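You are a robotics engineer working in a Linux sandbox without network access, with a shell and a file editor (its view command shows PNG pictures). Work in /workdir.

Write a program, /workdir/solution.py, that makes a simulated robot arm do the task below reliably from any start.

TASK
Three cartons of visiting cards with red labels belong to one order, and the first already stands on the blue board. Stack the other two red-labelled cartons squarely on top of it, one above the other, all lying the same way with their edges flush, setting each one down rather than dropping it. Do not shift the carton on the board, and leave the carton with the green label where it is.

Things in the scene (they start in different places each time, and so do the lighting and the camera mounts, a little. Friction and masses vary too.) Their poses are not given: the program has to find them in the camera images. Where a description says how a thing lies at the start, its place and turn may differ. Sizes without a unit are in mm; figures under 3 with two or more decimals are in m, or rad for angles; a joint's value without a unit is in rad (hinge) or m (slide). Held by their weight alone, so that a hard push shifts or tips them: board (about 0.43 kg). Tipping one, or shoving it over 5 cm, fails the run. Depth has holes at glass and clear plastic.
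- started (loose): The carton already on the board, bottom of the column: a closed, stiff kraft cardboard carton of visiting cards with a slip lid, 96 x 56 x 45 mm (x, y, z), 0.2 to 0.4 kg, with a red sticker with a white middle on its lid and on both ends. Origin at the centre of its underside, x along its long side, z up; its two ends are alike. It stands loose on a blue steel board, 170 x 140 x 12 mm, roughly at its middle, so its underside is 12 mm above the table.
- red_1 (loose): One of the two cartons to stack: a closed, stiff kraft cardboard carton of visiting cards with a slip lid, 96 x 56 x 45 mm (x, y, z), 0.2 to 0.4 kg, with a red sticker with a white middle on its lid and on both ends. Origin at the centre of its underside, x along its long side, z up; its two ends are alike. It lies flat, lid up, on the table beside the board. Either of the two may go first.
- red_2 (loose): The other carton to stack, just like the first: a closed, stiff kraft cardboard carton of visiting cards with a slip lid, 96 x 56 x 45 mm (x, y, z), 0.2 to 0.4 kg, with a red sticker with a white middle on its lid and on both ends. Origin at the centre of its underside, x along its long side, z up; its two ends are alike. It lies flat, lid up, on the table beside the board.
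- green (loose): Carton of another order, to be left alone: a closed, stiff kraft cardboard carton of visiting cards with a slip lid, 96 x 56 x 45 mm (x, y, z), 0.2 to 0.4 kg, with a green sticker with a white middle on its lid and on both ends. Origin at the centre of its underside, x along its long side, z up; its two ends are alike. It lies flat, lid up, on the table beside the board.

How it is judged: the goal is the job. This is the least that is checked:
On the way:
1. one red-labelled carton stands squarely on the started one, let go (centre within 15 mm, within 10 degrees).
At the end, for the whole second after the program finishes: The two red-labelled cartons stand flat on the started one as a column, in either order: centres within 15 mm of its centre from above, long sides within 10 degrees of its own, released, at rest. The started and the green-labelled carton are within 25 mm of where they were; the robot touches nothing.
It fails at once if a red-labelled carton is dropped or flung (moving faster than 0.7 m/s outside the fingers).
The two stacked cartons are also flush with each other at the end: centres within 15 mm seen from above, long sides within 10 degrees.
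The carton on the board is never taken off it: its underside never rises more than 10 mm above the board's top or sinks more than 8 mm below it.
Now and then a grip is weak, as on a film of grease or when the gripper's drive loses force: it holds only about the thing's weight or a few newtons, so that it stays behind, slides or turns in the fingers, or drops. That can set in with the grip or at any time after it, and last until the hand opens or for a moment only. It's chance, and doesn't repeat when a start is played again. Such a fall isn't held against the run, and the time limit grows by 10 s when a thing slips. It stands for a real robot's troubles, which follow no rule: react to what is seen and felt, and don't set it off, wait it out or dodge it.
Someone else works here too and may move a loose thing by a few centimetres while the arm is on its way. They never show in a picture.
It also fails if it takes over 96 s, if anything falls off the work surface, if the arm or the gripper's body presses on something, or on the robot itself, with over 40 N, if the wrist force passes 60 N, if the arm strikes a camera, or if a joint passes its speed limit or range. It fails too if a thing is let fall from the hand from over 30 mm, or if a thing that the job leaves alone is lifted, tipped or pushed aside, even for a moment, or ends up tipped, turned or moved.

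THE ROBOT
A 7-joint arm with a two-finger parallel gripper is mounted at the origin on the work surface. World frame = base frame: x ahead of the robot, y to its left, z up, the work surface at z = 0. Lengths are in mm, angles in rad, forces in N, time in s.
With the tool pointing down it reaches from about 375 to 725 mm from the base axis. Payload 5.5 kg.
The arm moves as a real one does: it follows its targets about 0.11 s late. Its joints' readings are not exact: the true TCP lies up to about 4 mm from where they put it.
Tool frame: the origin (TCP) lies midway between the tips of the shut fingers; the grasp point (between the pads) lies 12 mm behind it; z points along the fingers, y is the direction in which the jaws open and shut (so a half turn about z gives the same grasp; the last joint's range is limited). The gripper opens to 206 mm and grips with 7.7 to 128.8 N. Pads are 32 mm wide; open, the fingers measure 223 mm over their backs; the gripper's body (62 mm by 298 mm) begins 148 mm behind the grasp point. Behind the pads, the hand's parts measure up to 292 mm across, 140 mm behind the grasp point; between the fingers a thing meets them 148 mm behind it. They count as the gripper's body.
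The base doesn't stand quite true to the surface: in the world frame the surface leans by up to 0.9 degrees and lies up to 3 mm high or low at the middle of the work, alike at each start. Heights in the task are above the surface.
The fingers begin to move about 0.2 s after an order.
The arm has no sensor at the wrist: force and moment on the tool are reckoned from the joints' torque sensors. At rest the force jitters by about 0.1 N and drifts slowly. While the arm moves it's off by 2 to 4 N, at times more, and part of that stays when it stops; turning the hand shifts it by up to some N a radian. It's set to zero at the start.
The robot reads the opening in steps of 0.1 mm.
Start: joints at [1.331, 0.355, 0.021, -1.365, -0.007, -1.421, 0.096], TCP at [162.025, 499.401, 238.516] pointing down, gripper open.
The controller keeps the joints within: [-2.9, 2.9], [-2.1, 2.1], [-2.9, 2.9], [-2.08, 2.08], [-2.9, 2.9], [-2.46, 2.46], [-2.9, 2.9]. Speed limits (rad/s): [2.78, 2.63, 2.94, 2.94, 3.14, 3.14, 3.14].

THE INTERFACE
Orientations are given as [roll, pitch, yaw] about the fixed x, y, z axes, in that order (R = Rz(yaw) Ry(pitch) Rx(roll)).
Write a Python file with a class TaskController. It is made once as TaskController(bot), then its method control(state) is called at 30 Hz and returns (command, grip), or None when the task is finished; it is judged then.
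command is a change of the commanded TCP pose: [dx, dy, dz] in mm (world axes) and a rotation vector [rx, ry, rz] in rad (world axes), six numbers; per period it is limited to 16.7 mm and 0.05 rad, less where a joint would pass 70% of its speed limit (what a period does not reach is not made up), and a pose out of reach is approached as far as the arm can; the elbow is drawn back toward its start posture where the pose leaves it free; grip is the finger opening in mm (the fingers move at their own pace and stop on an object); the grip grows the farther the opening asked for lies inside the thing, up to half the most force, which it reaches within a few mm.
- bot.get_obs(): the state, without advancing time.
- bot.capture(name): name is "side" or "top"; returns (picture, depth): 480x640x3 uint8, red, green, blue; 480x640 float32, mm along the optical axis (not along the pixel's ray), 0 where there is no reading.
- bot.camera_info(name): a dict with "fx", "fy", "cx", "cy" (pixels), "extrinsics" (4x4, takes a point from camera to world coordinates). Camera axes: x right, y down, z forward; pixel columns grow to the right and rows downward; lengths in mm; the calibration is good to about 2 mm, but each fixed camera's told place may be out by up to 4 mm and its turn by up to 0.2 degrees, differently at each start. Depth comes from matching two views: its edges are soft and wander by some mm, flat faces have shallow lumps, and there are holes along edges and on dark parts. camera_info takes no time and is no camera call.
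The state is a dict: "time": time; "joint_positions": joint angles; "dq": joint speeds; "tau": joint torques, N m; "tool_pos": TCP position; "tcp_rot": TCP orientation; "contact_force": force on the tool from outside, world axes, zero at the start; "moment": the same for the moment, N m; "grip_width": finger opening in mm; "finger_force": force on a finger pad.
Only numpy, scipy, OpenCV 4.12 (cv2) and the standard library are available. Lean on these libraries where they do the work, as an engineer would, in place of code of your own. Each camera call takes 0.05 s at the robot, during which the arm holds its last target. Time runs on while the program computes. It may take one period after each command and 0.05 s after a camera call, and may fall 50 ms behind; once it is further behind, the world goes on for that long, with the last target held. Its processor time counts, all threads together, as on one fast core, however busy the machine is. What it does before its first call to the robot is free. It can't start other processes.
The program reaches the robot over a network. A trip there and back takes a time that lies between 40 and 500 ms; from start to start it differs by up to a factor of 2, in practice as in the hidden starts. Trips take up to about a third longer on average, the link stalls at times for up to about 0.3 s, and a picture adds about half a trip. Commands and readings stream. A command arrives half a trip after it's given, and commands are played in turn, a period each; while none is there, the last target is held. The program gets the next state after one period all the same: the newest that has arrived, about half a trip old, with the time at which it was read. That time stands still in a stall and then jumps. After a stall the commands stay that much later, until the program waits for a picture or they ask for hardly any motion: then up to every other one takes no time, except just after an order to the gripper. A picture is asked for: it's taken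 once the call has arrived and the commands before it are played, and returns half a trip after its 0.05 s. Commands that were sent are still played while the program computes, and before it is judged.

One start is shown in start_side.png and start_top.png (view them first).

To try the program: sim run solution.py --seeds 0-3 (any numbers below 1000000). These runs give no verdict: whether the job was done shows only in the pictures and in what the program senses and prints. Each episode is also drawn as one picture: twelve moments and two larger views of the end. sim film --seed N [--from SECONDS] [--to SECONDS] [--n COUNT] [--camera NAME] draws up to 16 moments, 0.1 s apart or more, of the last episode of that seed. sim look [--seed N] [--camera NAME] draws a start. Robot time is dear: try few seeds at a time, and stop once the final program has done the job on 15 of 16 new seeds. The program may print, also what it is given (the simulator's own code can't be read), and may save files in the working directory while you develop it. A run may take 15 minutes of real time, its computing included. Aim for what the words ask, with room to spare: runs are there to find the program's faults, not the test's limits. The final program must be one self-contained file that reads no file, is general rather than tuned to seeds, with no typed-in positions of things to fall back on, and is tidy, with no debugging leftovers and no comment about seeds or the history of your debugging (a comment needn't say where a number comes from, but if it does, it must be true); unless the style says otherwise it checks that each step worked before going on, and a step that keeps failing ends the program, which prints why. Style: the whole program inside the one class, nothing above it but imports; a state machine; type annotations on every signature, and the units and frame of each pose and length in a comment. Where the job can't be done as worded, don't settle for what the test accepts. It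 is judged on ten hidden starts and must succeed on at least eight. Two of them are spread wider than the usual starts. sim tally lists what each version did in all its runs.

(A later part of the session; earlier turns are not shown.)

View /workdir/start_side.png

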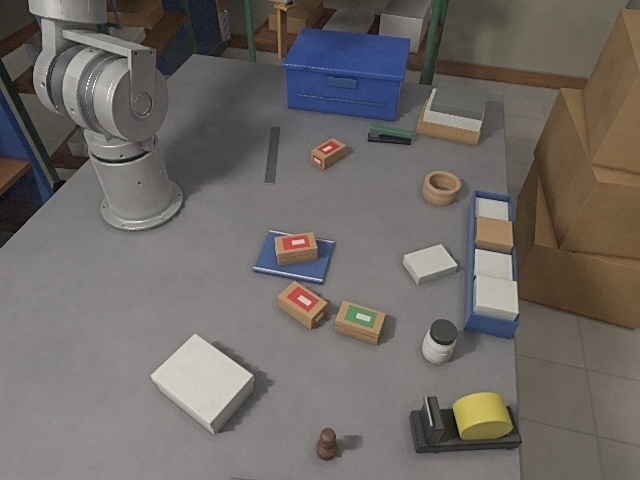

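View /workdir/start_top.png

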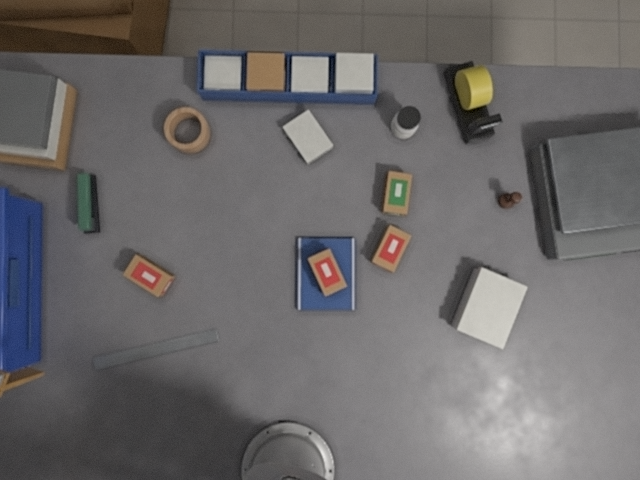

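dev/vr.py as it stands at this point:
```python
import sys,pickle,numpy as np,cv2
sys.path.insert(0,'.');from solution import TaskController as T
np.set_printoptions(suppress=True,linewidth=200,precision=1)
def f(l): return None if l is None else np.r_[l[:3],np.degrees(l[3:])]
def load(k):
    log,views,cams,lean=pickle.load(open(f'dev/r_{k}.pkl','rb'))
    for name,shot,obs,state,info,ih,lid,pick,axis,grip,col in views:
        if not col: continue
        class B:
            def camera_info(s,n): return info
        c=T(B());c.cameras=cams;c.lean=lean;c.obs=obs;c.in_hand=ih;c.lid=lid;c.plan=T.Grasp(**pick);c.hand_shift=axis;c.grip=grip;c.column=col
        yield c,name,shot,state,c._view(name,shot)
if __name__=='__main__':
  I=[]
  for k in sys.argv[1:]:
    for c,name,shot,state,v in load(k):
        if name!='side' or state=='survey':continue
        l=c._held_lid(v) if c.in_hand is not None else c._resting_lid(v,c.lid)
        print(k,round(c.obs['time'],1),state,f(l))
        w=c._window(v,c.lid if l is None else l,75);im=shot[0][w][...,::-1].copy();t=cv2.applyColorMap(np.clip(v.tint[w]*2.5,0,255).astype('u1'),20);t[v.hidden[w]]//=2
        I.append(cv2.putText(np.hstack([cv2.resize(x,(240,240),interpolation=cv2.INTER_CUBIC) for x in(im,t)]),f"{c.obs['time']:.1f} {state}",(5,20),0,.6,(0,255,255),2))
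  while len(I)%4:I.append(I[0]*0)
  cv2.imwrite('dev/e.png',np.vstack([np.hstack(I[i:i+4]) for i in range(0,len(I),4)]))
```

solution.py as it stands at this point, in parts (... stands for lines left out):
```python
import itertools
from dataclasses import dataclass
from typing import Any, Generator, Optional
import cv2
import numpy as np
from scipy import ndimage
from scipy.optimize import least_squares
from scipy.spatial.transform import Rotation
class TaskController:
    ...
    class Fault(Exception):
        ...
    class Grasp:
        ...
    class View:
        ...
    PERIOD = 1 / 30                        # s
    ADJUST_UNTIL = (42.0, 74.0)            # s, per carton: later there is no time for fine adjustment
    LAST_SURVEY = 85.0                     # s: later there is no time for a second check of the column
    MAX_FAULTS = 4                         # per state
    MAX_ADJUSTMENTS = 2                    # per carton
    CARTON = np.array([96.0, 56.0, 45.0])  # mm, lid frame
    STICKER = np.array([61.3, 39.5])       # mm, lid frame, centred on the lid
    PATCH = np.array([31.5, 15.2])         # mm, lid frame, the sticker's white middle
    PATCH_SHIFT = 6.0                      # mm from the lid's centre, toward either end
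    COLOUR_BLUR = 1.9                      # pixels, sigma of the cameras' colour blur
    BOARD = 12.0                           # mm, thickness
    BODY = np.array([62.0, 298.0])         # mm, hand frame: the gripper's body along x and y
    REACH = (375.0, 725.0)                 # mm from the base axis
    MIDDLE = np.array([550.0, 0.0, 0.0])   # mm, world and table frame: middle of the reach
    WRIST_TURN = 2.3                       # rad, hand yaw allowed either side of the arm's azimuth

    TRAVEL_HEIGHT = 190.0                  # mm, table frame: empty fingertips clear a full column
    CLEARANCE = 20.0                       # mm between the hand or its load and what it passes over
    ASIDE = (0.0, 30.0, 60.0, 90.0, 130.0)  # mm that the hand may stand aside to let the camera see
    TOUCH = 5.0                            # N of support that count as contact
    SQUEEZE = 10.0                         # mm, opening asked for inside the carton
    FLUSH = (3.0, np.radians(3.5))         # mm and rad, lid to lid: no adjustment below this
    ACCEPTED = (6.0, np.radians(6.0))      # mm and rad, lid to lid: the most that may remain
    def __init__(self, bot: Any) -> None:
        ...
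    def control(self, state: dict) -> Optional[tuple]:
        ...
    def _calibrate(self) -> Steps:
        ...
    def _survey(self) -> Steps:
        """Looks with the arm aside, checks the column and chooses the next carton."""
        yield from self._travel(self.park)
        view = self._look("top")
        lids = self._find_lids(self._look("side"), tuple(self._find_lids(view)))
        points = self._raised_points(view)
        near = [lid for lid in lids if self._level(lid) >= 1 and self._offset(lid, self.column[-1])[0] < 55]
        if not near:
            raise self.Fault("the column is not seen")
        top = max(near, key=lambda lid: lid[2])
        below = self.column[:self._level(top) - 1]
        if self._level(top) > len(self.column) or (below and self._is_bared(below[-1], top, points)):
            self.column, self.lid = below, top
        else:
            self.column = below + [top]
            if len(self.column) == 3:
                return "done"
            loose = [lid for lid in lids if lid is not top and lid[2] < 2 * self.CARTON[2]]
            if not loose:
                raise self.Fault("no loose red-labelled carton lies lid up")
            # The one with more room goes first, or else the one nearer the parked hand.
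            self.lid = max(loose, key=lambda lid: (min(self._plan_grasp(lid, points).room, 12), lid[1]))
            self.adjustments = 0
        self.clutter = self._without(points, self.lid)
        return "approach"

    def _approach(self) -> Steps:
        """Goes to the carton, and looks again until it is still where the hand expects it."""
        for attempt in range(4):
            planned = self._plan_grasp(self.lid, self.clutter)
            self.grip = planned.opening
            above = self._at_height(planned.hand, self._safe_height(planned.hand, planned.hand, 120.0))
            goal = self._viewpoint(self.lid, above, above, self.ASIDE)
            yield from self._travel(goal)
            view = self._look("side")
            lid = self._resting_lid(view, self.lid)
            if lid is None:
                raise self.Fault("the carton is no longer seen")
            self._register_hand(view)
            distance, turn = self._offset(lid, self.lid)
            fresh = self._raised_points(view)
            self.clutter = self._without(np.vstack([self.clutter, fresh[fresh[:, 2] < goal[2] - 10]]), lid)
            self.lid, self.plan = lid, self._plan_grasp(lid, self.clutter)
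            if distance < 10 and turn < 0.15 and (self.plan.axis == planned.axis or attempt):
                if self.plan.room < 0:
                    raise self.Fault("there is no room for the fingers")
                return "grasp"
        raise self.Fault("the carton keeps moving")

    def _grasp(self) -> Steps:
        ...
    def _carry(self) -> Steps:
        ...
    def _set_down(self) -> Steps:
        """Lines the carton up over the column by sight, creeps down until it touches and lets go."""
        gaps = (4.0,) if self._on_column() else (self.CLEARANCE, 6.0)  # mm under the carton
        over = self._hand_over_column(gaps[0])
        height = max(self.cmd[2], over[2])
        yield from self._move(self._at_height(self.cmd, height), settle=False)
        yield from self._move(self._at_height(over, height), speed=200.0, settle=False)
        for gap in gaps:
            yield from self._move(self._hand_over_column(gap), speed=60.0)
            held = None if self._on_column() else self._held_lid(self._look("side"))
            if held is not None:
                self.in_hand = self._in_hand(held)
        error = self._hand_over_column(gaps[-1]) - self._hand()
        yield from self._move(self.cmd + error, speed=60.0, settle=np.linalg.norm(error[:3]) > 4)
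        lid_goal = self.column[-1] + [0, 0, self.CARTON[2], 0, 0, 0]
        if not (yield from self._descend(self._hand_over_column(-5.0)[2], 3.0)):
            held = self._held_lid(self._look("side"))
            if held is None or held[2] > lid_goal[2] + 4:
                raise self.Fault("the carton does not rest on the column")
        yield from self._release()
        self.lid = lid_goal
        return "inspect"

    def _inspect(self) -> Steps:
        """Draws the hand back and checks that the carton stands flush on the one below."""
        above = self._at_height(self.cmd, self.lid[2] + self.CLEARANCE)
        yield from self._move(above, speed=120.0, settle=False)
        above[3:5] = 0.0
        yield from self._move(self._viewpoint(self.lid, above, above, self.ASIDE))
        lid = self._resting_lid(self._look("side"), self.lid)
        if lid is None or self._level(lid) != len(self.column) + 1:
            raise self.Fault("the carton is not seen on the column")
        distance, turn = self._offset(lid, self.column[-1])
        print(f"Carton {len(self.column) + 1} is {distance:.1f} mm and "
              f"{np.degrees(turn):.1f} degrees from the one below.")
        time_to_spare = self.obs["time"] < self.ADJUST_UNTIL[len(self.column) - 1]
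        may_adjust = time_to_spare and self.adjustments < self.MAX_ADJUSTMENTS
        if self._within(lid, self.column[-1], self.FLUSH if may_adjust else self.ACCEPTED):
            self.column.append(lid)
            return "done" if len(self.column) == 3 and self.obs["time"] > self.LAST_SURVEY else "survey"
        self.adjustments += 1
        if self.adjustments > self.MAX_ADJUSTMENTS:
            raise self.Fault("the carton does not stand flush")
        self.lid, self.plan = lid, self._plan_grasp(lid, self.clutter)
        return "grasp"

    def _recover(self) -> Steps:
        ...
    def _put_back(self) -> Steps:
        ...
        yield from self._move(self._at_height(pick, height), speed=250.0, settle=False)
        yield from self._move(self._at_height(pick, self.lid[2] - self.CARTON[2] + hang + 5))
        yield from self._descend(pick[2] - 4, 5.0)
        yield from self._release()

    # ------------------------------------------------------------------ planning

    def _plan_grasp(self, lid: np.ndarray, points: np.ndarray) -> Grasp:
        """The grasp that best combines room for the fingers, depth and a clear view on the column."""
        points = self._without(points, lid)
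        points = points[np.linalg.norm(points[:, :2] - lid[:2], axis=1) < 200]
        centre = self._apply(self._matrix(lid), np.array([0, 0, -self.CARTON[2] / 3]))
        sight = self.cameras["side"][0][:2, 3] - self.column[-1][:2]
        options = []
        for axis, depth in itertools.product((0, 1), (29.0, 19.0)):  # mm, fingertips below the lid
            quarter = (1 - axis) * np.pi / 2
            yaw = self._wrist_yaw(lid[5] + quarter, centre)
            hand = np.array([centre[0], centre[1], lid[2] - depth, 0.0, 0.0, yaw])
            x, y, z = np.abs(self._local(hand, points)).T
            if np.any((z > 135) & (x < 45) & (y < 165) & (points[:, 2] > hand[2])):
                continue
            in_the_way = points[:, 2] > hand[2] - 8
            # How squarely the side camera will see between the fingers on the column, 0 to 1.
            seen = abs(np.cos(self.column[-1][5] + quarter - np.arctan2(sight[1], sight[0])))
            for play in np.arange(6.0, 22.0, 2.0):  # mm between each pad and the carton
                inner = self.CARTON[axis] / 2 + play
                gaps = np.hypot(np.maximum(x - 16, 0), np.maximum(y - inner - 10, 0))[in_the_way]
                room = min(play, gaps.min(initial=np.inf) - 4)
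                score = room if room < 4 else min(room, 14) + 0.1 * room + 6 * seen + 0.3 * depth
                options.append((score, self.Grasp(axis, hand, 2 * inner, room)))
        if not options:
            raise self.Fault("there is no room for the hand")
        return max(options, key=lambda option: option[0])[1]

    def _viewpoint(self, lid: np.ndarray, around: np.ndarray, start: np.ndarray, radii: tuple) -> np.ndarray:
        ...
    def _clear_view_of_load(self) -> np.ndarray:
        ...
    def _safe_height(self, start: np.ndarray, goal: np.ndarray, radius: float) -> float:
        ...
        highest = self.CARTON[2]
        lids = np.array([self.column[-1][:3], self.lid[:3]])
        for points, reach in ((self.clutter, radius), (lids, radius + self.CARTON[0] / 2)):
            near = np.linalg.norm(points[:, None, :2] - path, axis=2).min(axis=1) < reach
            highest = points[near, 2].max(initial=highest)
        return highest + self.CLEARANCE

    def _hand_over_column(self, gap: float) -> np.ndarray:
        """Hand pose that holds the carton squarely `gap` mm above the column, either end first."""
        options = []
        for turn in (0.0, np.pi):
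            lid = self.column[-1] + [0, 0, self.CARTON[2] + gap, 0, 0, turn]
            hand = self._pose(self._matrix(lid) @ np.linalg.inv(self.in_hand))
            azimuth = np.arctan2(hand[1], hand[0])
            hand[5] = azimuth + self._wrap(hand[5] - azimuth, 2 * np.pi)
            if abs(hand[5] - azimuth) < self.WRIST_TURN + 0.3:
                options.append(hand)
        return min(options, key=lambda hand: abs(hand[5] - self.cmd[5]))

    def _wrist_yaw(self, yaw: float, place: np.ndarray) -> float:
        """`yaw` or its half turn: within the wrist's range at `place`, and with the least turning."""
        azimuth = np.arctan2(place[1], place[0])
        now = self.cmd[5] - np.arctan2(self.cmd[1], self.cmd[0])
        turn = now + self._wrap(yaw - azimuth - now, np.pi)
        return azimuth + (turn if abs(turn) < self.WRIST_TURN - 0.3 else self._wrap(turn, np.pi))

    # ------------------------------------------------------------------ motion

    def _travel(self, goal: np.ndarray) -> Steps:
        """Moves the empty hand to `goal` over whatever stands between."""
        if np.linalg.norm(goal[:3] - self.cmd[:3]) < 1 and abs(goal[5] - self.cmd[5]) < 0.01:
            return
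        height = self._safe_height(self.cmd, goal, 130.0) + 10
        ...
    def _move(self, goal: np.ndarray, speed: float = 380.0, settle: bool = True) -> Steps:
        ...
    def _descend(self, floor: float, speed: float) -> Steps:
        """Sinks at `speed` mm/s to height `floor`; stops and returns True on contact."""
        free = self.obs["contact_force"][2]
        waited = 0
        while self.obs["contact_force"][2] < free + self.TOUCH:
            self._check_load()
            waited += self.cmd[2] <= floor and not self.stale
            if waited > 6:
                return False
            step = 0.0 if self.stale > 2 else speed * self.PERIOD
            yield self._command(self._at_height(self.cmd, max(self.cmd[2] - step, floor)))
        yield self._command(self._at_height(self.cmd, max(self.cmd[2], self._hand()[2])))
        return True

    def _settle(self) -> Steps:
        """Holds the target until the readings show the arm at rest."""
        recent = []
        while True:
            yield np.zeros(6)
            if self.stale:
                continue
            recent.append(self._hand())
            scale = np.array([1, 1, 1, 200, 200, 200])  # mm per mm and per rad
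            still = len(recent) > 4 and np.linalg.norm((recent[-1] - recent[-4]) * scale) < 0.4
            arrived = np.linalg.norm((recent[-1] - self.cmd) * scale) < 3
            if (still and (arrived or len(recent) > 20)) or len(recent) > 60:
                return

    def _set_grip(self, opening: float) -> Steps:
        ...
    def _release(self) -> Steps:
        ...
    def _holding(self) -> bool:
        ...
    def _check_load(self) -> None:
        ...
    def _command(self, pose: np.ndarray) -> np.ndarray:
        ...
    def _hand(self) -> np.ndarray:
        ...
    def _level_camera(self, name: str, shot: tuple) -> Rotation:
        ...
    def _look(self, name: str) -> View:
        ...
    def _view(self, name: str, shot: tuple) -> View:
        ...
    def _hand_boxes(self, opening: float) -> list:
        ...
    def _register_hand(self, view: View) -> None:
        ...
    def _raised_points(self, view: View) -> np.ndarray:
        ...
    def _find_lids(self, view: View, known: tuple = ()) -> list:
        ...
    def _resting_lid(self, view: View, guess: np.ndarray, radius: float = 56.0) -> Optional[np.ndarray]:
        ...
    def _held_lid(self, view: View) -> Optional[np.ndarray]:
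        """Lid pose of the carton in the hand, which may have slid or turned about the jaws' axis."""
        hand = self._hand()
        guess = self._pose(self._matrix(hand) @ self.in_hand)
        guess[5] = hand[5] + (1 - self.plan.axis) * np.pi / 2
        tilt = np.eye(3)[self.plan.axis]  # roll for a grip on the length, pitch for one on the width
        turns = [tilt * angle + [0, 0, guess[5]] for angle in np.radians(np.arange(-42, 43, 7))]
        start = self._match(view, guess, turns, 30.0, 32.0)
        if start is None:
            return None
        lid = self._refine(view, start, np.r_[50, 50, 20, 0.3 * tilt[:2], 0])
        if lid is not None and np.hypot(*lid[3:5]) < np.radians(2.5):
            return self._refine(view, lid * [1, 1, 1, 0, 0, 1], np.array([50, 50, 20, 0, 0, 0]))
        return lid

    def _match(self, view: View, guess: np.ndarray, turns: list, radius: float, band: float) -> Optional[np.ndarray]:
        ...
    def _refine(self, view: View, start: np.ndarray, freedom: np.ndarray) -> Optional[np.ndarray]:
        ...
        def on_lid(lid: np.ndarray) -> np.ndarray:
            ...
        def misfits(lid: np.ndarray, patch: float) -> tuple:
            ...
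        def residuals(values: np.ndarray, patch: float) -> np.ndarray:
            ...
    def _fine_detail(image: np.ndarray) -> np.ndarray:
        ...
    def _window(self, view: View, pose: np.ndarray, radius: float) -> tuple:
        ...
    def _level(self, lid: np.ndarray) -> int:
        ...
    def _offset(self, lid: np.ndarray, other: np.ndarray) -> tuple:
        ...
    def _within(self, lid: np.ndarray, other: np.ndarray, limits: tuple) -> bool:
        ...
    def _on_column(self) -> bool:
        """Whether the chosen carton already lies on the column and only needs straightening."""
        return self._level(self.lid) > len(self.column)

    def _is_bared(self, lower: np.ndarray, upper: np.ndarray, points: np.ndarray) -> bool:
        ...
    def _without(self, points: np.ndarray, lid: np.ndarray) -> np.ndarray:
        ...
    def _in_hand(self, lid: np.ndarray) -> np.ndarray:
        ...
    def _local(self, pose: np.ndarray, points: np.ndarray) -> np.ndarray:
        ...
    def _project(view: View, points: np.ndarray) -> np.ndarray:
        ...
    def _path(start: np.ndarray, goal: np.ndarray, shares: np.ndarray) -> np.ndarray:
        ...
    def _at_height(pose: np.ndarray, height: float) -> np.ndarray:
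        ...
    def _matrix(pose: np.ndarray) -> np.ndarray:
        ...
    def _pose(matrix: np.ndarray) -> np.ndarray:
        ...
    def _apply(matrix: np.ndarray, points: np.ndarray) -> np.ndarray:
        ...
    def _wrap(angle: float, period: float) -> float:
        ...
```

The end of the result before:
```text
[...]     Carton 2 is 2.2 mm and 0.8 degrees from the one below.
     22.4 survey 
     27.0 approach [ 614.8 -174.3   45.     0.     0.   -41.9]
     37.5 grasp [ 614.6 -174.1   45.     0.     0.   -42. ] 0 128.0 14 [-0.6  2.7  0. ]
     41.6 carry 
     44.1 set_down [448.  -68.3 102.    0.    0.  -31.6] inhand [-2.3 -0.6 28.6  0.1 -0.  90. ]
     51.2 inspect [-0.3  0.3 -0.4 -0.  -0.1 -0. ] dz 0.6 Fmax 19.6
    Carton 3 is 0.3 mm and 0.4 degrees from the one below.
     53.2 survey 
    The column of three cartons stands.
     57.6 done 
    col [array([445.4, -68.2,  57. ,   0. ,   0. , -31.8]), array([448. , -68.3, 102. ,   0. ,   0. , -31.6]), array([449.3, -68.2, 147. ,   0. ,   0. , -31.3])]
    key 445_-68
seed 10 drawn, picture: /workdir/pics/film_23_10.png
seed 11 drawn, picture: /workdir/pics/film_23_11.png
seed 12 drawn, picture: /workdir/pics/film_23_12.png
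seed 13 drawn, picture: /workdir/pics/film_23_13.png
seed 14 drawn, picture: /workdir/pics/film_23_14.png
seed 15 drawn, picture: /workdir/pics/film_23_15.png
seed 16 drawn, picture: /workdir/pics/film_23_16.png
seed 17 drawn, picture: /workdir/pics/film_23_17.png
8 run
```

```bash
cd /workdir; python3 dev/vr.py 612_-33 553_107 2>&1 | head -30; python3 dev/vr.py 612_-33 551_8 | tail -0;  python3 -c "
import pickle,numpy as np
np.set_printoptions(suppress=True,linewidth=200)
for k,a,b in(('612_-33',23.5,25.6),('551_8',18.6,20.2)):
  log=pickle.load(open('dev/r_%s.pkl'%k,'rb'))[0]
  for i,(s,p,g,n) in enumerate(log):
    t=s['time']
    if a<t<b and i%2: print(n,round(t,2),round(p[2],1),(s['tool_pos']-p[:3]).round(1),s['contact_force'].round(1),g,s['grip_width'],round(s['finger_force'],1))
"
```

View /workdir/dev/e.png

View /workdir/pics/film_23_13.png

```text
612_-33 7.2 approach [ 542.3 -237.    45.     0.     0.    55.9]
612_-33 10.9 approach [ 542.7 -236.7   45.     0.     0.    55.8]
612_-33 12.7 grasp [ 542.9 -237.5   45.     0.     0.    55.7]
612_-33 18.8 carry [498.1 -31.1 121.2   2.6   0.  -33.6]
612_-33 21.0 set_down [613.  -34.1 124.2  -0.    0.  -33.7]
612_-33 22.9 set_down [612.6 -32.6 108.5  -6.7   0.  -33.7]
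612_-33 27.9 inspect [614.  -29.2 102.    0.    0.  -33.7]
612_-33 33.2 grasp [613.9 -29.3 102.    0.    0.  -33.5]
612_-33 35.5 grasp [615.2 -29.4 102.    0.    0.  -32.4]
612_-33 42.4 inspect [612.8 -33.5 102.    0.    0.  -33.2]
612_-33 54.7 approach [ 384.4 -358.3   45.     0.     0.    21.9]
612_-33 56.6 grasp [ 384.3 -358.1   45.     0.     0.    22. ]
612_-33 62.7 carry [ 484.5 -108.6  161.6    0.     0.   -34. ]
612_-33 65.8 set_down [612.6 -30.9 165.7   0.    0.  -33.9]
612_-33 67.2 set_down [612.2 -33.4 151.3   0.    0.  -33.9]
612_-33 72.2 inspect [613.2 -31.9 147.    0.    0.  -33.8]
Traceback (most recent call last):
  File "/workdir/dev/vr.py", line 16, in <module>
    for c,name,shot,state,v in load(k):
                               ~~~~^^^
  File "/workdir/dev/vr.py", line 6, in load
    log,views,cams,lean=pickle.load(open(f'dev/r_{k}.pkl','rb'))
                                    ~~~~^^^^^^^^^^^^^^^^^^^^^^^
FileNotFoundError: [Errno 2] No such file or directory: 'dev/r_553_107.pkl'
set_down 23.52 77.3 [-3.  -1.2  0.9] [ 5.6 -0.1 -2.6] 86.0 95.65799999999999 64.4
set_down 23.58 77.2 [-3.5 -1.8  1. ] [ 5.6 -0.2 -2.6] 86.0 95.65799999999999 64.4
set_down 23.66 77.0 [-3.2 -2.9  1.2] [ 4.5  1.3 -3.3] 86.0 95.65799999999999 64.4
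set_down 23.71 77.0 [-1.6 -3.4  1.3] [ 5.9 -0.6 -2.7] 86.0 95.65799999999999 64.4
set_down 23.71 76.8 [-1.6 -3.4  1.5] [ 5.9 -0.6 -2.7] 86.0 95.65799999999999 64.4
set_down 23.71 76.8 [-1.6 -3.4  1.5] [ 5.9 -0.6 -2.7] 86.0 95.65799999999999 64.4
set_down 23.93 76.7 [-6.4 -4.4  1.3] [ 2.  -2.3 -3.3] 86.0 95.65799999999999 64.4
set_down 24.0 76.5 [-6.8 -6.1  2.1] [ 3.6 -2.5 -2.9] 86.0 95.65799999999999 64.4
set_down 24.06 76.3 [-4.1 -4.1  2.1] [ 2.5 -1.4 -4.8] 86.0 95.65799999999999 64.4
set_down 24.12 76.1 [-0.2 -0.7  2.2] [ 5.4 -0.4 -4.1] 86.0 95.65799999999999 64.4
set_down 24.19 75.9 [-0.4 -0.3  2.2] [ 3.8 -1.1 -4.4] 86.0 95.65799999999999 64.4
set_down 24.25 75.7 [-1.8 -0.7  2. ] [ 3.7 -1.2 -4.2] 86.0 95.65799999999999 64.4
set_down 24.32 75.5 [-2.5 -0.5  1.9] [ 4.2 -1.3 -4. ] 86.0 95.65799999999999 64.4
set_down 24.38 75.3 [-2.3  0.   2. ] [ 4.2 -1.3 -3.9] 86.0 95.65799999999999 64.4
set_down 24.45 75.1 [-1.8  0.7  2.1] [ 4.3 -1.4 -3.6] 86.0 95.65799999999999 64.4
set_down 24.52 74.9 [-1.8  1.2  2. ] [ 4.4 -1.5 -3.5] 86.0 95.65799999999999 64.4
set_down 24.59 74.7 [-2.1  1.4  1.8] [ 4.5 -1.4 -3.6] 86.0 95.65799999999999 64.4
set_down 24.63 74.5 [-2.3  1.4  1.7] [ 4.6 -1.4 -4. ] 86.0 95.65799999999999 64.4
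set_down 24.73 74.3 [-2.5  1.   1.8] [ 4.5 -1.2 -3.9] 86.0 95.65799999999999 64.4
set_down 24.79 74.1 [-2.4  0.4  2. ] [ 4.2 -1.  -4.1] 86.0 95.65799999999999 64.4
set_down 24.86 73.9 [-2.3  0.1  2.1] [ 4.  -1.  -4.1] 86.0 95.65799999999999 64.4
set_down 24.92 73.7 [-2.3 -0.1  2.2] [ 4.1 -0.8 -4.2] 86.0 95.65799999999999 64.4
set_down 24.99 73.5 [-2.3 -0.2  2.2] [ 3.9 -0.2 -3.1] 86.0 95.65799999999999 64.4
set_down 25.05 73.3 [-2.3 -0.1  2.2] [3.8 0.3 0.8] 86.0 95.65799999999999 64.4
set_down 25.13 75.0 [-2.2 -0.1  0.3] [2.9 1.2 6.5] 120.0 95.65799999999999 64.4
set_down 25.19 75.0 [-2.2 -0.1  0.3] [2.2 1.2 8.2] 120.0 95.65799999999999 64.4
set_down 25.26 75.0 [-2.2 -0.1  0.3] [1.9 1.2 8.4] 120.0 95.65799999999999 64.4
set_down 25.33 75.0 [-2.2 -0.1  0.2] [ 1.4  1.8 11.8] 120.0 95.65799999999999 64.4
set_down 25.39 75.0 [-2.2 -0.1  0.2] [ 0.9  1.9 14.1] 120.0 95.65799999999999 64.4
set_down 25.47 75.0 [-2.2 -0.1  0.2] [0.1 1.4 9.9] 120.0 95.65799999999999 64.4
set_down 25.52 75.0 [-1.9 -0.2  0.6] [ 2.6 -0.6 -1.4] 120.0 95.65799999999999 64.4
set_down 18.63 73.7 [-0.4  1.9  1.5] [-0.9 -0.9 -0.8] 46.0 55.64 64.3
set_down 18.72 73.5 [-0.4  1.9  1.6] [-1.  -0.9 -0.8] 46.0 55.64 64.3
set_down 18.77 73.3 [-0.4  1.9  1.7] [-1.1 -1.1 -0.9] 46.0 55.64 64.3
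set_down 18.81 73.1 [-0.3  1.9  1.8] [-1.1 -0.9 -0.9] 46.0 55.64 64.3
set_down 18.87 72.9 [-0.3  1.9  1.8] [-0.9 -1.  -1.1] 46.0 55.64 64.3
set_down 18.98 72.7 [-0.3  1.9  1.8] [-1.2 -0.6 -0.8] 46.0 55.64 64.3
set_down 19.02 72.5 [-0.2  1.9  1.9] [-1.2 -0.7 -0.9] 46.0 55.64 64.3
set_down 19.11 72.3 [-0.2  1.9  2. ] [-1.3 -0.7 -1. ] 46.0 55.64 64.3
set_down 19.15 72.1 [-0.2  1.9  2.1] [-1.3 -0.6 -1. ] 46.0 55.64 64.3
set_down 19.25 71.9 [-0.1  1.9  2.1] [-1.3 -0.6 -0.9] 46.0 55.64 64.3
set_down 19.29 71.7 [-0.1  1.9  2.2] [-1.3 -0.6 -1. ] 46.0 55.64 64.3
set_down 19.38 71.5 [-0.1  1.9  2.2] [-1.2 -0.5 -0.9] 46.0 55.64 64.3
set_down 19.45 71.3 [-0.   1.9  2.3] [-1.2 -0.4 -0.8] 46.0 55.64 64.3
set_down 19.52 71.1 [0.  1.9 2.4] [-1.3 -0.4 -0.8] 46.0 55.64 64.3
set_down 19.57 70.9 [-0.1  1.9  2.2] [-1.  -0.4 -0.7] 46.0 55.64 64.3
set_down 19.64 72.7 [-0.1  1.9 -0.1] [-0.9  1.9  8.4] 46.0 55.64 64.3
set_down 19.72 72.7 [-0.1  2.  -0.2] [-3.9  3.2 24.5] 80.0 55.64 64.3
set_down 19.77 72.7 [-0.1  2.  -0.2] [-5.   2.6 25.8] 80.0 55.64 64.3
set_down 19.85 72.7 [-0.   2.  -0.2] [-6.3  2.7 28.3] 80.0 55.64 64.3
set_down 19.91 72.7 [-0.   2.  -0.2] [-7.8  3.1 30.8] 80.0 55.64 64.3
set_down 19.98 72.7 [-0.   2.  -0.2] [-10.    3.3  34.5] 80.0 55.64 64.4
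set_down 20.03 72.7 [-0.   2.  -0.2] [-11.7   3.5  37.4] 80.0 55.64 64.4
set_down 20.09 72.7 [-0.   1.9 -0.3] [-4.2 -0.9  0.4] 80.0 58.528999999999996 0.0
set_down 20.17 72.7 [ 0.1  1.9 -0.3] [-0.6 -0.3  1.8] 80.0 72.65299999999999 0.0
Exception ignored on flushing sys.stdout:
BrokenPipeError: [Errno 32] Broken pipe
```

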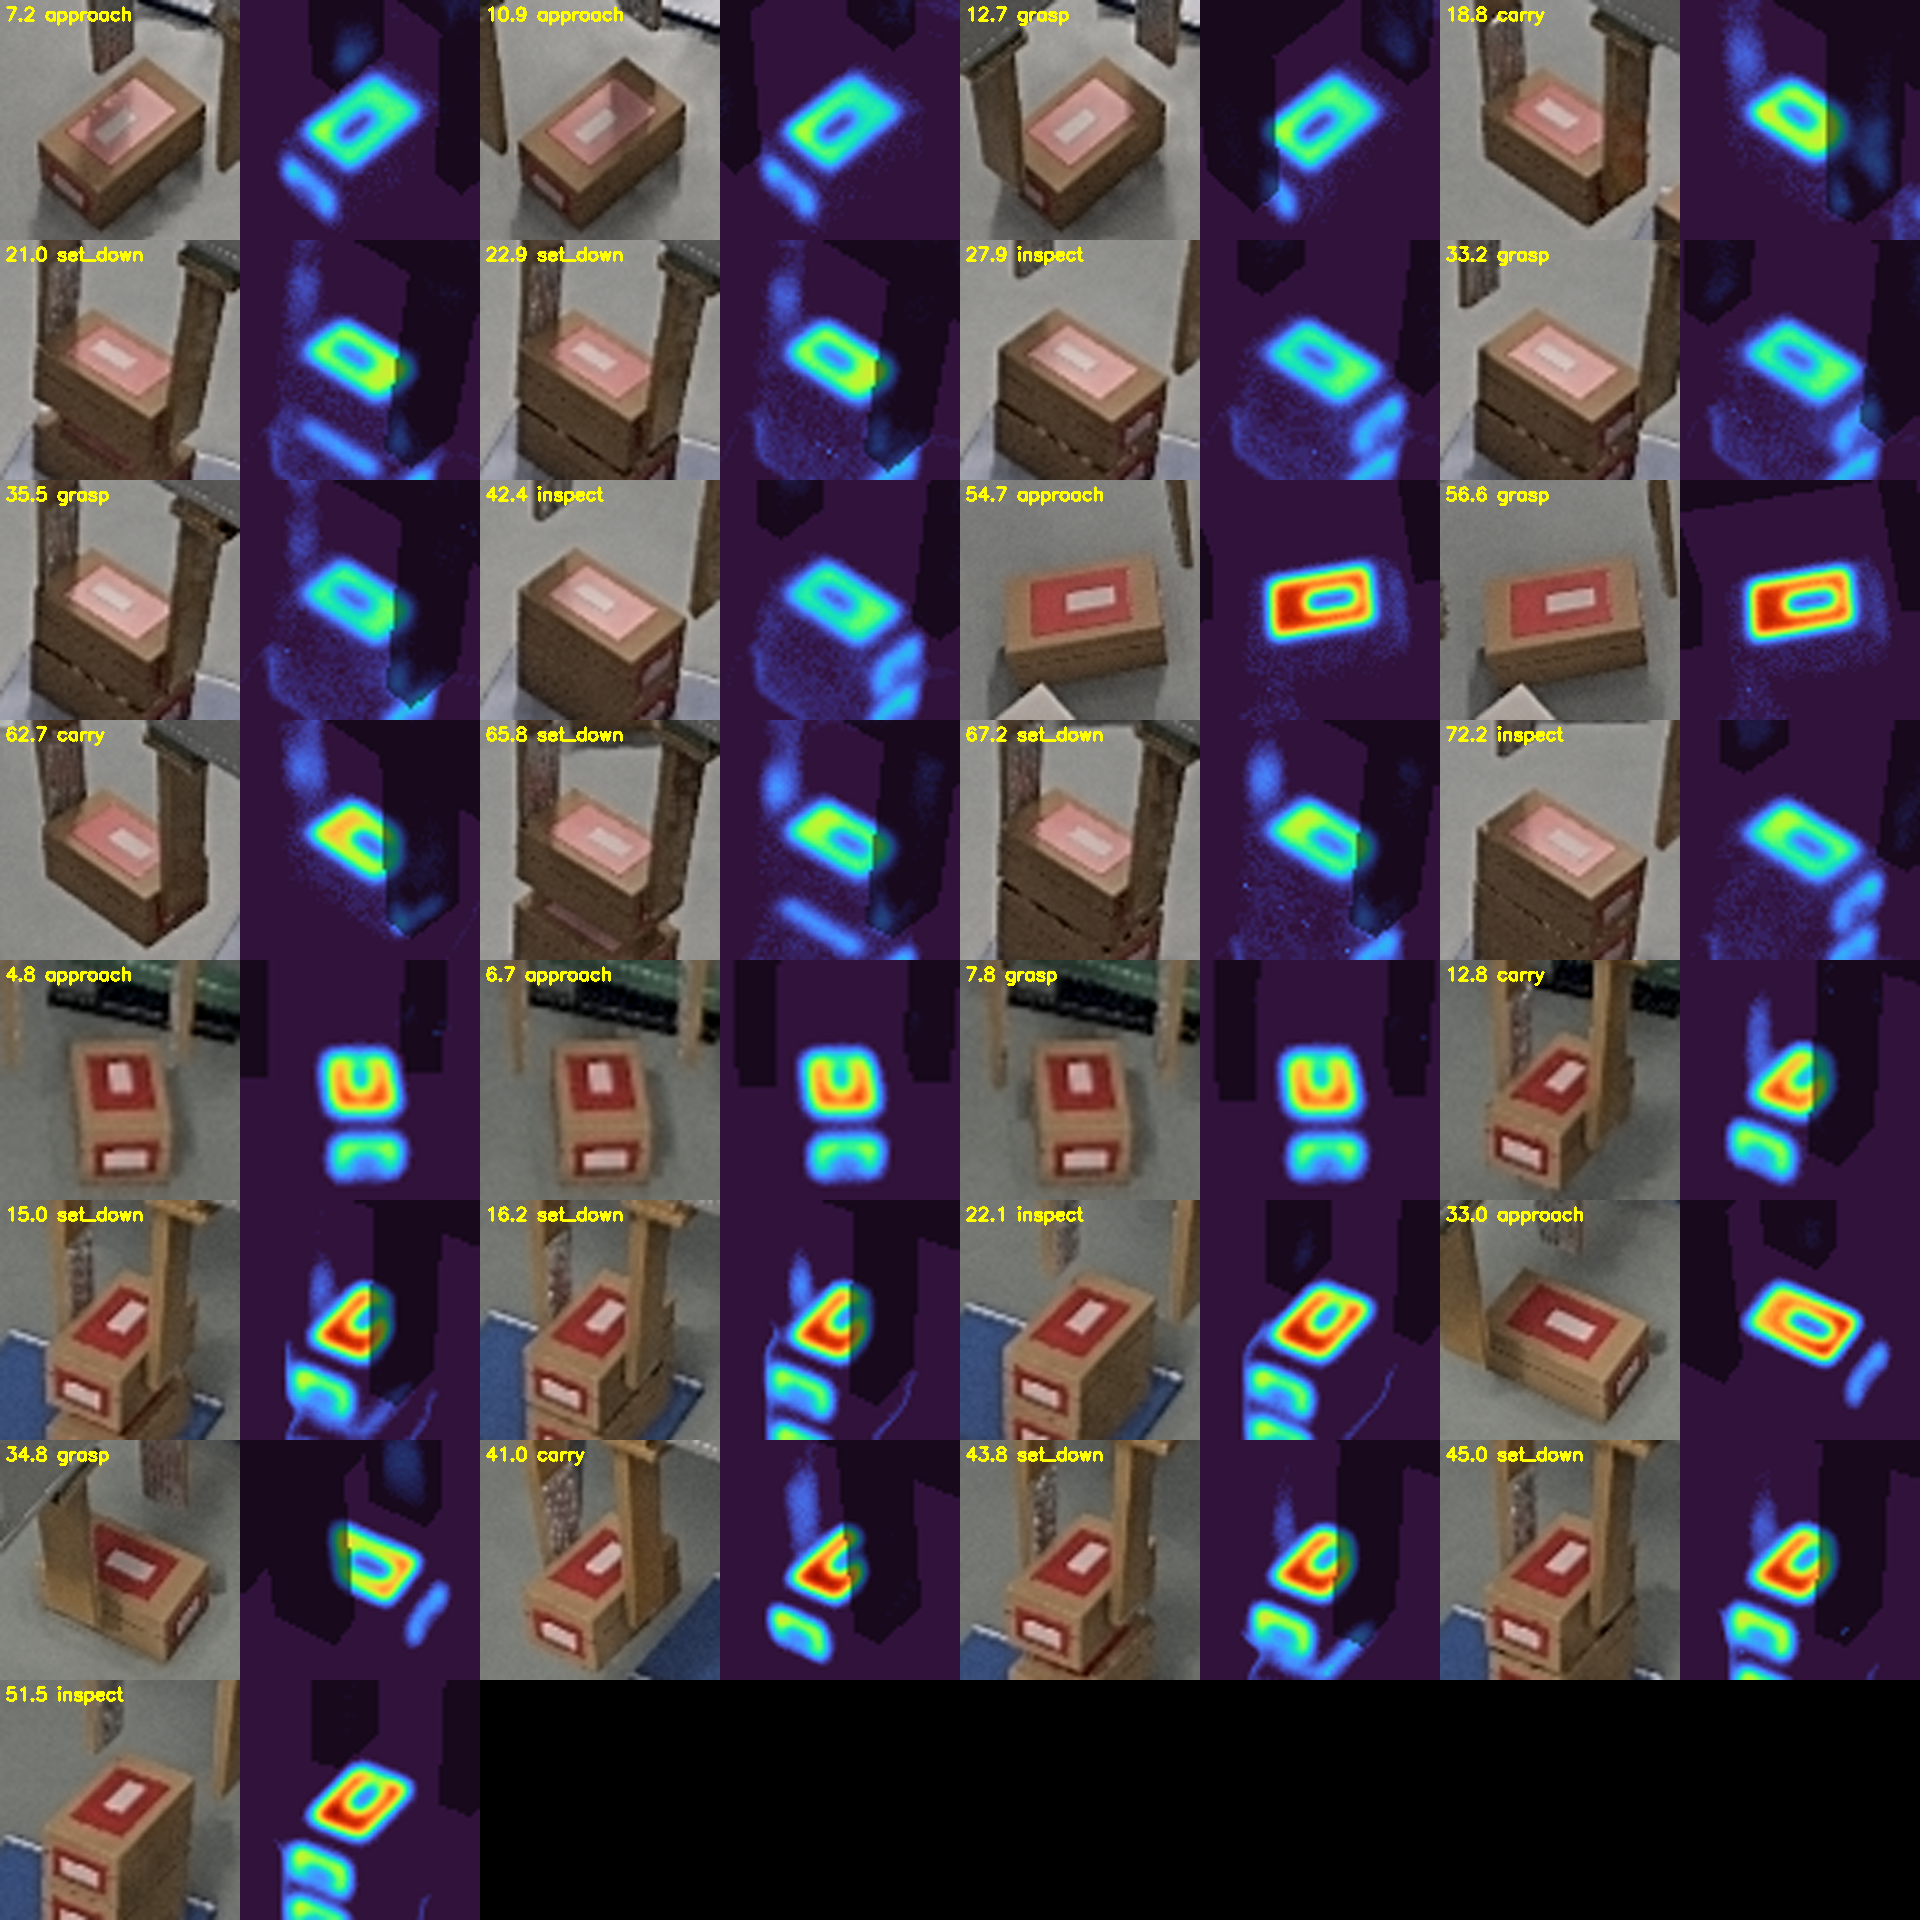

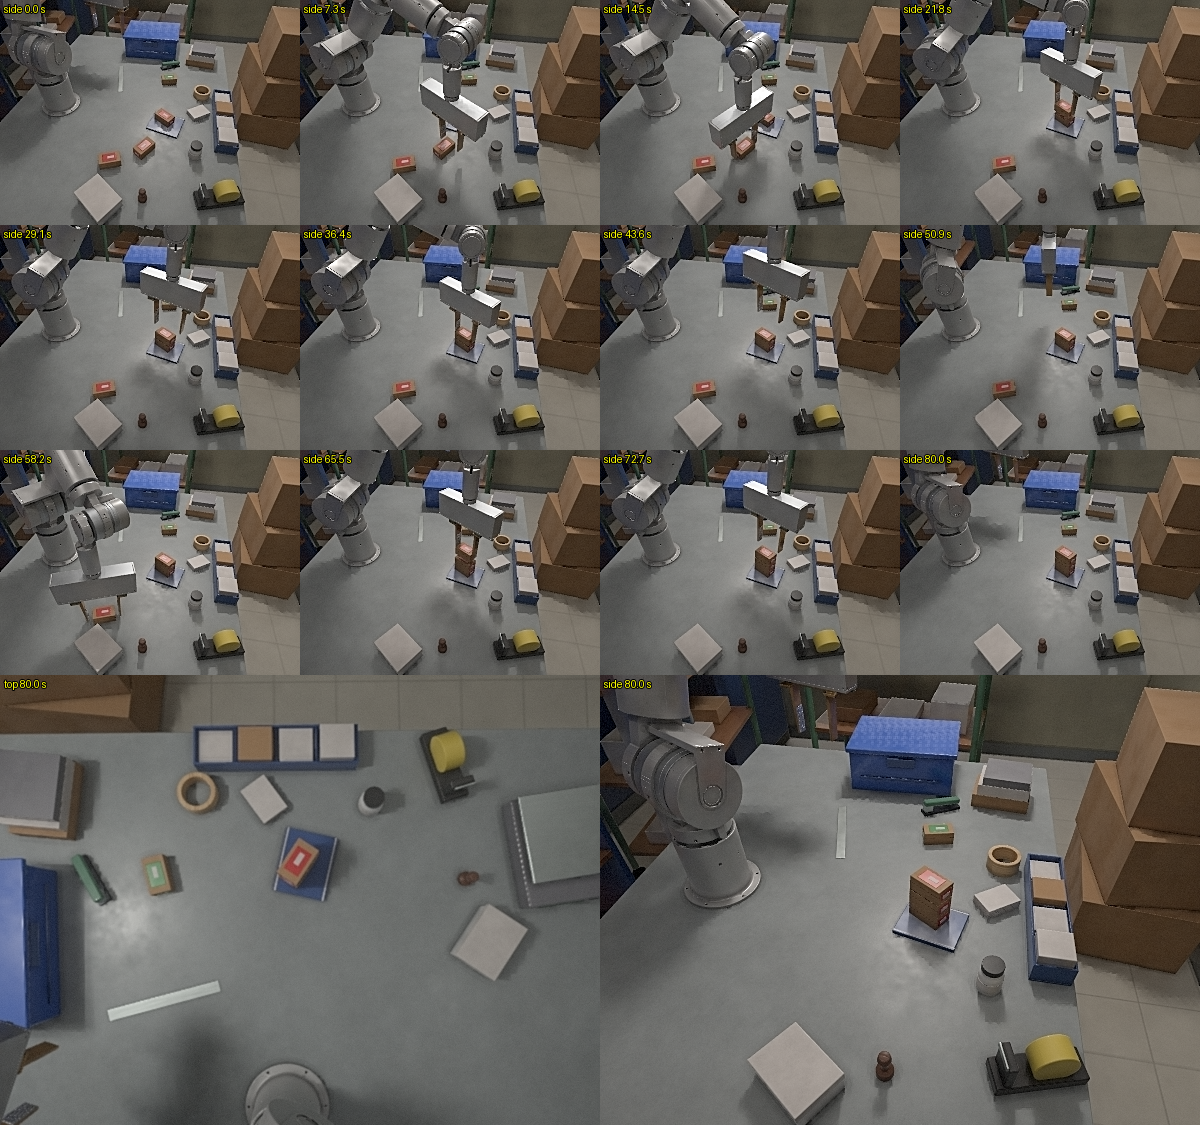

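```bash
cd /workdir; python3 - <<'E'
exec(open('dev/ed.py').read())
rep("        if lid is not None and np.hypot(*lid[3:5]) < np.radians(2.5):\n",
"        # A tilt that lowers an edge by less than 3.5 mm cannot be told from glare and shadows.\n        if lid is not None and np.hypot(*lid[3:5]) * self.CARTON[1 - self.plan.axis] / 2 < 3.5:\n")
rep("settle=np.linalg.norm(error[:3]) > 4)","settle=np.linalg.norm(error * self.LEVER) > 4)")
rep("""            scale = np.array([1, 1, 1, 200, 200, 200])  # mm per mm and per rad
""","")
rep("recent[-4]) * scale)","recent[-4]) * self.LEVER)")
rep("self.cmd) * scale)","self.cmd) * self.LEVER)")
rep("    WRIST_TURN = 2.3 ","    LEVER = np.array([1, 1, 1, 200, 200, 200])  # mm per mm and per rad, to compare poses\n    WRIST_TURN = 2.2 ")
rep("max(self.cmd[2], self._hand()[2])","max(self.cmd[2], self._hand()[2] + 0.5)")
block("    def _hand_over_column(","    # ------------------------------------------------------------------ motion",'''    def _next_lid(self) -> np.ndarray:
        """Lid pose for the next carton: on the column, centred on the cartons that are in line."""
        top = self.column[-1]
        centre = np.mean([lid[:2] for lid in self.column if self._within(lid, top, self.ACCEPTED)], axis=0)
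        return np.r_[centre, top[2] + self.CARTON[2], 0.0, 0.0, top[5]]

    def _hand_over_column(self, gap: float) -> np.ndarray:
        """Hand pose that holds the carton squarely `gap` mm above the column, either end first."""
        to_lid = np.linalg.inv(self.in_hand)
        hands = [self._pose(self._matrix(self._next_lid() + [0, 0, gap, 0, 0, turn]) @ to_lid) for turn in (0, np.pi)]
        yaw = self._wrist_yaw(hands[0][5], hands[0])
        return np.r_[max(hands, key=lambda hand: np.cos(hand[5] - yaw))[:5], yaw]

    def _wrist_yaw(self, yaw: float, place: np.ndarray) -> float:
        """`yaw` or its half turn: within the wrist's range at `place`, and with the least turning."""
        azimuth = np.arctan2(place[1], place[0])
        now = self.cmd[5] - np.arctan2(self.cmd[1], self.cmd[0])
        turn = now + self._wrap(yaw - azimuth - now, np.pi)
        already_there = abs(azimuth + turn - self.cmd[5]) < 0.15
        return azimuth + (turn if abs(turn) < self.WRIST_TURN + 0.2 * already_there else self._wrap(turn, np.pi))

''')
rep("lid_goal = self.column[-1] + [0, 0, self.CARTON[2], 0, 0, 0]","lid_goal = self._next_lid()")
rep("self._within(lid, self.column[-1], self.FLUSH if may_adjust else self.ACCEPTED)","self._within(lid, self._next_lid(), self.FLUSH if may_adjust else self.ACCEPTED)")
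# grasp choice: keep the axis unless the other is clearly better
rep("def _plan_grasp(self, lid: np.ndarray, points: np.ndarray) -> Grasp:","def _plan_grasp(self, lid: np.ndarray, points: np.ndarray, favoured: Optional[int] = None) -> Grasp:")
rep("""room for the fingers, depth and a clear view on the column.\"\"\"""","""room for the fingers, depth and a clear view on the column.

        `points` (mm, table frame) are the obstacles. A `favoured` axis is kept unless it is clearly worse.
        \"\"\"""")
rep("""                score = room if room < 4 else min(room, 14) + 0.1 * room + 6 * seen + 0.3 * depth
""","""                merit = min(room, 14) + 0.1 * room + 6 * seen + 0.3 * depth + 4 * (axis == favoured)
                score = merit if room >= 4 else room
""")
rep("""        for attempt in range(4):
            planned = self._plan_grasp(self.lid, self.clutter)
            self.grip""","""        self.plan = self._plan_grasp(self.lid, self.clutter)
        for _ in range(4):
            planned = self.plan
            self.grip""")
rep("lid, self._plan_grasp(lid, self.clutter)\n            if distance < 10 and turn < 0.15 and (self.plan.axis == planned.axis or attempt):","lid, self._plan_grasp(lid, self.clutter, planned.axis)\n            if distance < 10 and turn < 0.15 and self.plan.axis == planned.axis:")
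rep("self.lid, self.plan = lid, self._plan_grasp(lid, self.clutter)\n        return \"grasp\"","self.lid, self.plan = lid, self._plan_grasp(lid, self.clutter, self.plan.axis)\n        return \"grasp\"")
rep("top = max(near, key=lambda lid: lid[2])","top = max(near, key=lambda lid: (self._level(lid), -self._offset(lid, self.column[-1])[0]))")
rep("if lid is not top and lid[2] < 2 * self.CARTON[2]]","if self._offset(lid, top)[0] > 50]")
rep("        return self._level(self.lid) > len(self.column)\n","        return self._level(self.lid) > len(self.column) and self._offset(self.lid, self.column[-1])[0] < 55\n")
save()
E
cat > dev/inj.txt <<'E'

_Dbg=TaskController
class TaskController(_Dbg):
    mode=None;used=False;blind=0
    def control(s,st):
        r=super().control(st)
        if r is None: return r
        if s.mode is None and s.column: s.mode=MODES[min(MODES,key=lambda k:abs(k[0]-s.column[0][0])+abs(k[1]-s.column[0][1]))];print('MODE',s.mode)
        w=s.CARTON[s.plan.axis]
        if s.mode=='behind' and not s.used and s.state=='carry' and len(s.column)==2:
            if s.cmd[2]>75: s.used=True
            else: return r[0],w+3
        if s.mode=='drop_col' and not s.used and s.state=='set_down' and s.in_hand is not None:
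            if getattr(s,'k',0) or np.linalg.norm(s.cmd[:2]-s.column[-1][:2])<45:
                s.k=getattr(s,'k',0)+1
                if s.k>40: s.used=True
                return r[0],w+6
        return r
    def _held_lid(s,v):
        if s.mode in('putback','edge') and s.blind<2: s.blind+=1; return None
        return super()._held_lid(v)
    def _put_back(s):
        if s.mode=='edge':
            c=s.column[0]; s.plan.hand=np.r_[c[0]+EDGE[0],c[1]+EDGE[1],s.plan.hand[2:5],s.cmd[5]]; s.lid=s.lid+[0,0,12,0,0,0]
        yield from super()._put_back()
MODES={(574,55):'behind',(436,50):'drop_col',(602,34):'putback',(630,28):'edge'}
EDGE=(-105,0)
E
cat solution.py dev/wrap.txt dev/inj.txt > dev/inj.py; sim run dev/inj.py --seeds 10-12 | grep -v held;  sim run dev/inj.py --seeds 1 | grep -v held
```

```text
seed 10: ran (72.05 s, 2.5 s of it while the program computed)
  peaks (forces smoothed over 0.04 s; joint_speed as a share of its limit): {'wrist_N': 19.01, 'joint_speed': 0.27}
  printed:
     0.0 calibrate 
     0.0 approach [460.5 391.8  45.    0.    0.   -5.3]
    MODE behind
     4.4 grasp [458.8 391.5  45.    0.    0.   -6.5] 0 132.0 17 [-3.9  4.2  0. ]
     8.1 carry 
     10.7 set_down [574.   55.8  57.    0.    0.   -3.5] inhand [-5.1 -6.6 30.4  0.1  0.  90. ]
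     18.1 inspect [ 0.4  0.5 -1.1 -0.  -0.1 -0. ] dz 0.8 Fmax 18.6
    Carton 2 is 1.4 mm and 0.2 degrees from the one below.
     19.5 survey 
     24.1 approach [ 678.2 -161.5   45.     0.     0.   -40.3]
     29.8 grasp [ 678.4 -161.4   45.     0.     0.   -40.7] 0 120.0 12 [ 2.3  6.6 -0. ]
     34.3 carry 
       34.73 weak=True 0.0N w=96.8 z=19
    35.4 s, carry: the carton slipped out of the fingers
     35.4 recover 
       35.96 weak=False 0.0N w=86.0 z=132
     36.6 survey 
     41.5 approach [ 681.4 -162.    45.     0.     0.   -40.7]
     47.9 grasp [ 681.7 -161.8   45.     0.     0.   -40.9] 0 120.0 12 [ 1.2  1.4 -0. ]
     53.0 carry 
     56.8 set_down [574.9  56.9 102.    0.    0.   -3.5] inhand [-1.2 -1.1 28.8  0.2 -0.3 90. ]
     63.6 inspect [ 1.1  0.4  0.1 -0.1 -0.1  0.1] dz 0.2 Fmax 12.7
    Carton 3 is 1.6 mm and 0.7 degrees from the one below.
     65.5 survey 
    The column of three cartons stands.
     69.9 done 
    col [array([574. ,  55.8,  57. ,   0. ,   0. ,  -3.5]), array([574.9,  56.9, 102. ,   0. ,   0. ,  -3.5]), array([576.8,  56.4, 147. ,   0. ,   0. ,  -3.9])]
    key 574_55
seed 11: ran (61.86 s, 2.3 s of it while the program computed)
  peaks (forces smoothed over 0.04 s; joint_speed as a share of its limit): {'wrist_N': 22.13, 'joint_speed': 0.27}
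  printed:
     0.0 calibrate 
     0.0 approach [ 349.5 -269.6   45.     0.     0.   -25.6]
    MODE drop_col
     7.6 grasp [ 349.4 -269.6   45.     0.     0.   -25.8] 1 96.0 20 [ 0.4 -1.9 -0. ]
     12.1 carry 
     16.1 set_down [436.2  50.5  57.    0.    0.   76.3] inhand [ 1.4  0.1 29.5 -0.1  0.1 -0. ]
       17.88 weak=True 0.0N w=58.1 z=92
       19.71 weak=False 63.1N w=55.5 z=93
     25.4 inspect [-1.3 -0.  -1.6  0.2  0.  -0. ] dz -1.2 Fmax 6.1
    Carton 2 is 1.4 mm and 0.5 degrees from the one below.
     26.7 survey 
     30.6 approach [ 577.8 -367.7   45.     0.     0.    53.8]
     37.4 grasp [ 578.1 -367.9   45.     0.     0.    53.8] 1 96.0 20 [2.4 3.5 0. ]
     42.1 carry 
     46.7 set_down [436.9  49.3 102.    0.    0.   76.2] inhand [ 2.5  0.7 30.  -0.   0.  -0. ]
     53.9 inspect [ 0.2  0.3 -0.4 -0.  -0.1 -0. ] dz 0.9 Fmax 23.3
    Carton 3 is 3.0 mm and 0.4 degrees from the one below.
     55.6 survey 
    The column of three cartons stands.
     59.5 done 
    col [array([436.2,  50.5,  57. ,   0. ,   0. ,  76.3]), array([436.9,  49.3, 102. ,   0. ,   0. ,  76.2]), array([438.4,  51.3, 147. ,   0. ,   0. ,  76.5])]
    key 436_50
seed 12: ran (90.38 s, 3.61 s of it while the program computed)
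  peaks (forces smoothed over 0.04 s; joint_speed as a share of its limit): {'wrist_N': 22.33, 'joint_speed': 0.36}
  printed:
     0.0 calibrate 
     0.0 approach [540.9 249.1  45.    0.    0.  -20. ]
    MODE putback
     9.5 grasp [539.3 248.7  45.    0.    0.  -19.7] 0 132.0 16 [-2.   5.6 -0. ]
     13.1 carry 
    19.4 s, carry: the column or the carton in the hand is not seen
     19.4 recover 
     34.8 survey 
     38.2 approach [543.9 248.3  45.    0.    0.  -19.5]
     43.1 grasp [542.4 247.9  45.    0.    0.  -18.9] 1 96.0 20 [-3.9  4.1 -0. ]
     47.9 carry 
     51.0 set_down [602.7  34.9  57.    0.    0.  -91.5] inhand [-1.7  4.5 29.5  0.  -0.  -0. ]
     59.4 inspect [ 1.1 -0.1 -0.9  0.1 -0.  -0. ] dz -1.2 Fmax 23.2
    Carton 2 is 1.1 mm and 0.1 degrees from the one below.
     60.4 survey 
     65.8 approach [ 490.2 -184.7   45.     0.     0.    40.1]
     72.2 grasp [ 491.5 -184.7   45.     0.     0.    40.4] 1 84.0 14 [ 2.3  2.5 -0. ]
     76.7 carry 
     80.0 set_down [603.7  34.4 102.    0.    0.  -91.9] inhand [ 0.3  0.7 30.  -0.1  0.  -0. ]
     87.2 inspect [ 0.1 -0.2 -0.9  0.  -0.   0. ] dz 0.4 Fmax 17.3
    Carton 3 is 1.1 mm and 0.4 degrees from the one below.
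    The column of three cartons stands.
     88.6 done 
    col [array([602.7,  34.9,  57. ,   0. ,   0. , -91.5]), array([603.7,  34.4, 102. ,   0. ,   0. , -91.9]), array([604.5,  35.2, 147. ,   0. ,   0. , -91.5])]
    key 602_34
seed 10 drawn, picture: /workdir/pics/film_26_10.png
seed 11 drawn, picture: /workdir/pics/film_26_11.png
seed 12 drawn, picture: /workdir/pics/film_26_12.png
3 run
seed 1: ran (85.54 s, 2.88 s of it while the program computed)
  peaks (forces smoothed over 0.04 s; joint_speed as a share of its limit): {'wrist_N': 20.46, 'joint_speed': 0.45}
  printed:
     0.0 calibrate 
     0.0 approach [467.2 299.8  45.    0.    0.   81.1]
    MODE edge
     4.8 grasp [467.5 299.6  45.    0.    0.   81.1] 0 132.0 17 [ 0.2  8.4 -0. ]
     9.4 carry 
    14.9 s, carry: the column or the carton in the hand is not seen
     14.9 recover 
     21.7 survey 
     25.5 approach [522.8  21.9  51.   -1.1  -7.8   6.6]
     30.4 grasp [523.1  21.6  51.5   0.2  -7.6   6.2] 1 96.0 20 [ 0.6  4.6 -0. ]
     38.1 carry 
     41.2 set_down [641.7  28.7  57.    0.    0.  -40.1] inhand [ 0.4 -0.6 31.9  0.2 -7.8 -0. ]
     49.4 inspect [ 0.5  0.3 -1.2  0.1 -0.1  0. ] dz -1.4 Fmax 21.7
    Carton 2 is 2.0 mm and 0.1 degrees from the one below.
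     51.5 survey 
     56.3 approach [ 503.5 -191.1   45.     0.     0.   -49. ]
     62.6 grasp [ 503.  -190.9   45.     0.     0.   -49. ] 0 136.0 20 [ 3.3  4.  -0. ]
     66.7 carry 
     69.3 set_down [643.   27.1 102.    0.    0.  -40. ] inhand [-1.5 -1.1 31.   0.   0.2 90. ]
     76.6 inspect [-0.2  0.1 -1.   0.  -0.   0. ] dz -0.3 Fmax 14.2
    Carton 3 is 0.8 mm and 0.6 degrees from the one below.
     78.4 survey 
    The column of three cartons stands.
     83.1 done 
    col [array([641.7,  28.7,  57. ,   0. ,   0. , -40.1]), array([643. ,  27.1, 102. ,   0. ,   0. , -40. ]), array([643.3,  27.7, 147. ,   0. ,   0. , -39.9])]
    key 641_28
seed 1 drawn, picture: /workdir/pics/film_27_1.png
1 run
```

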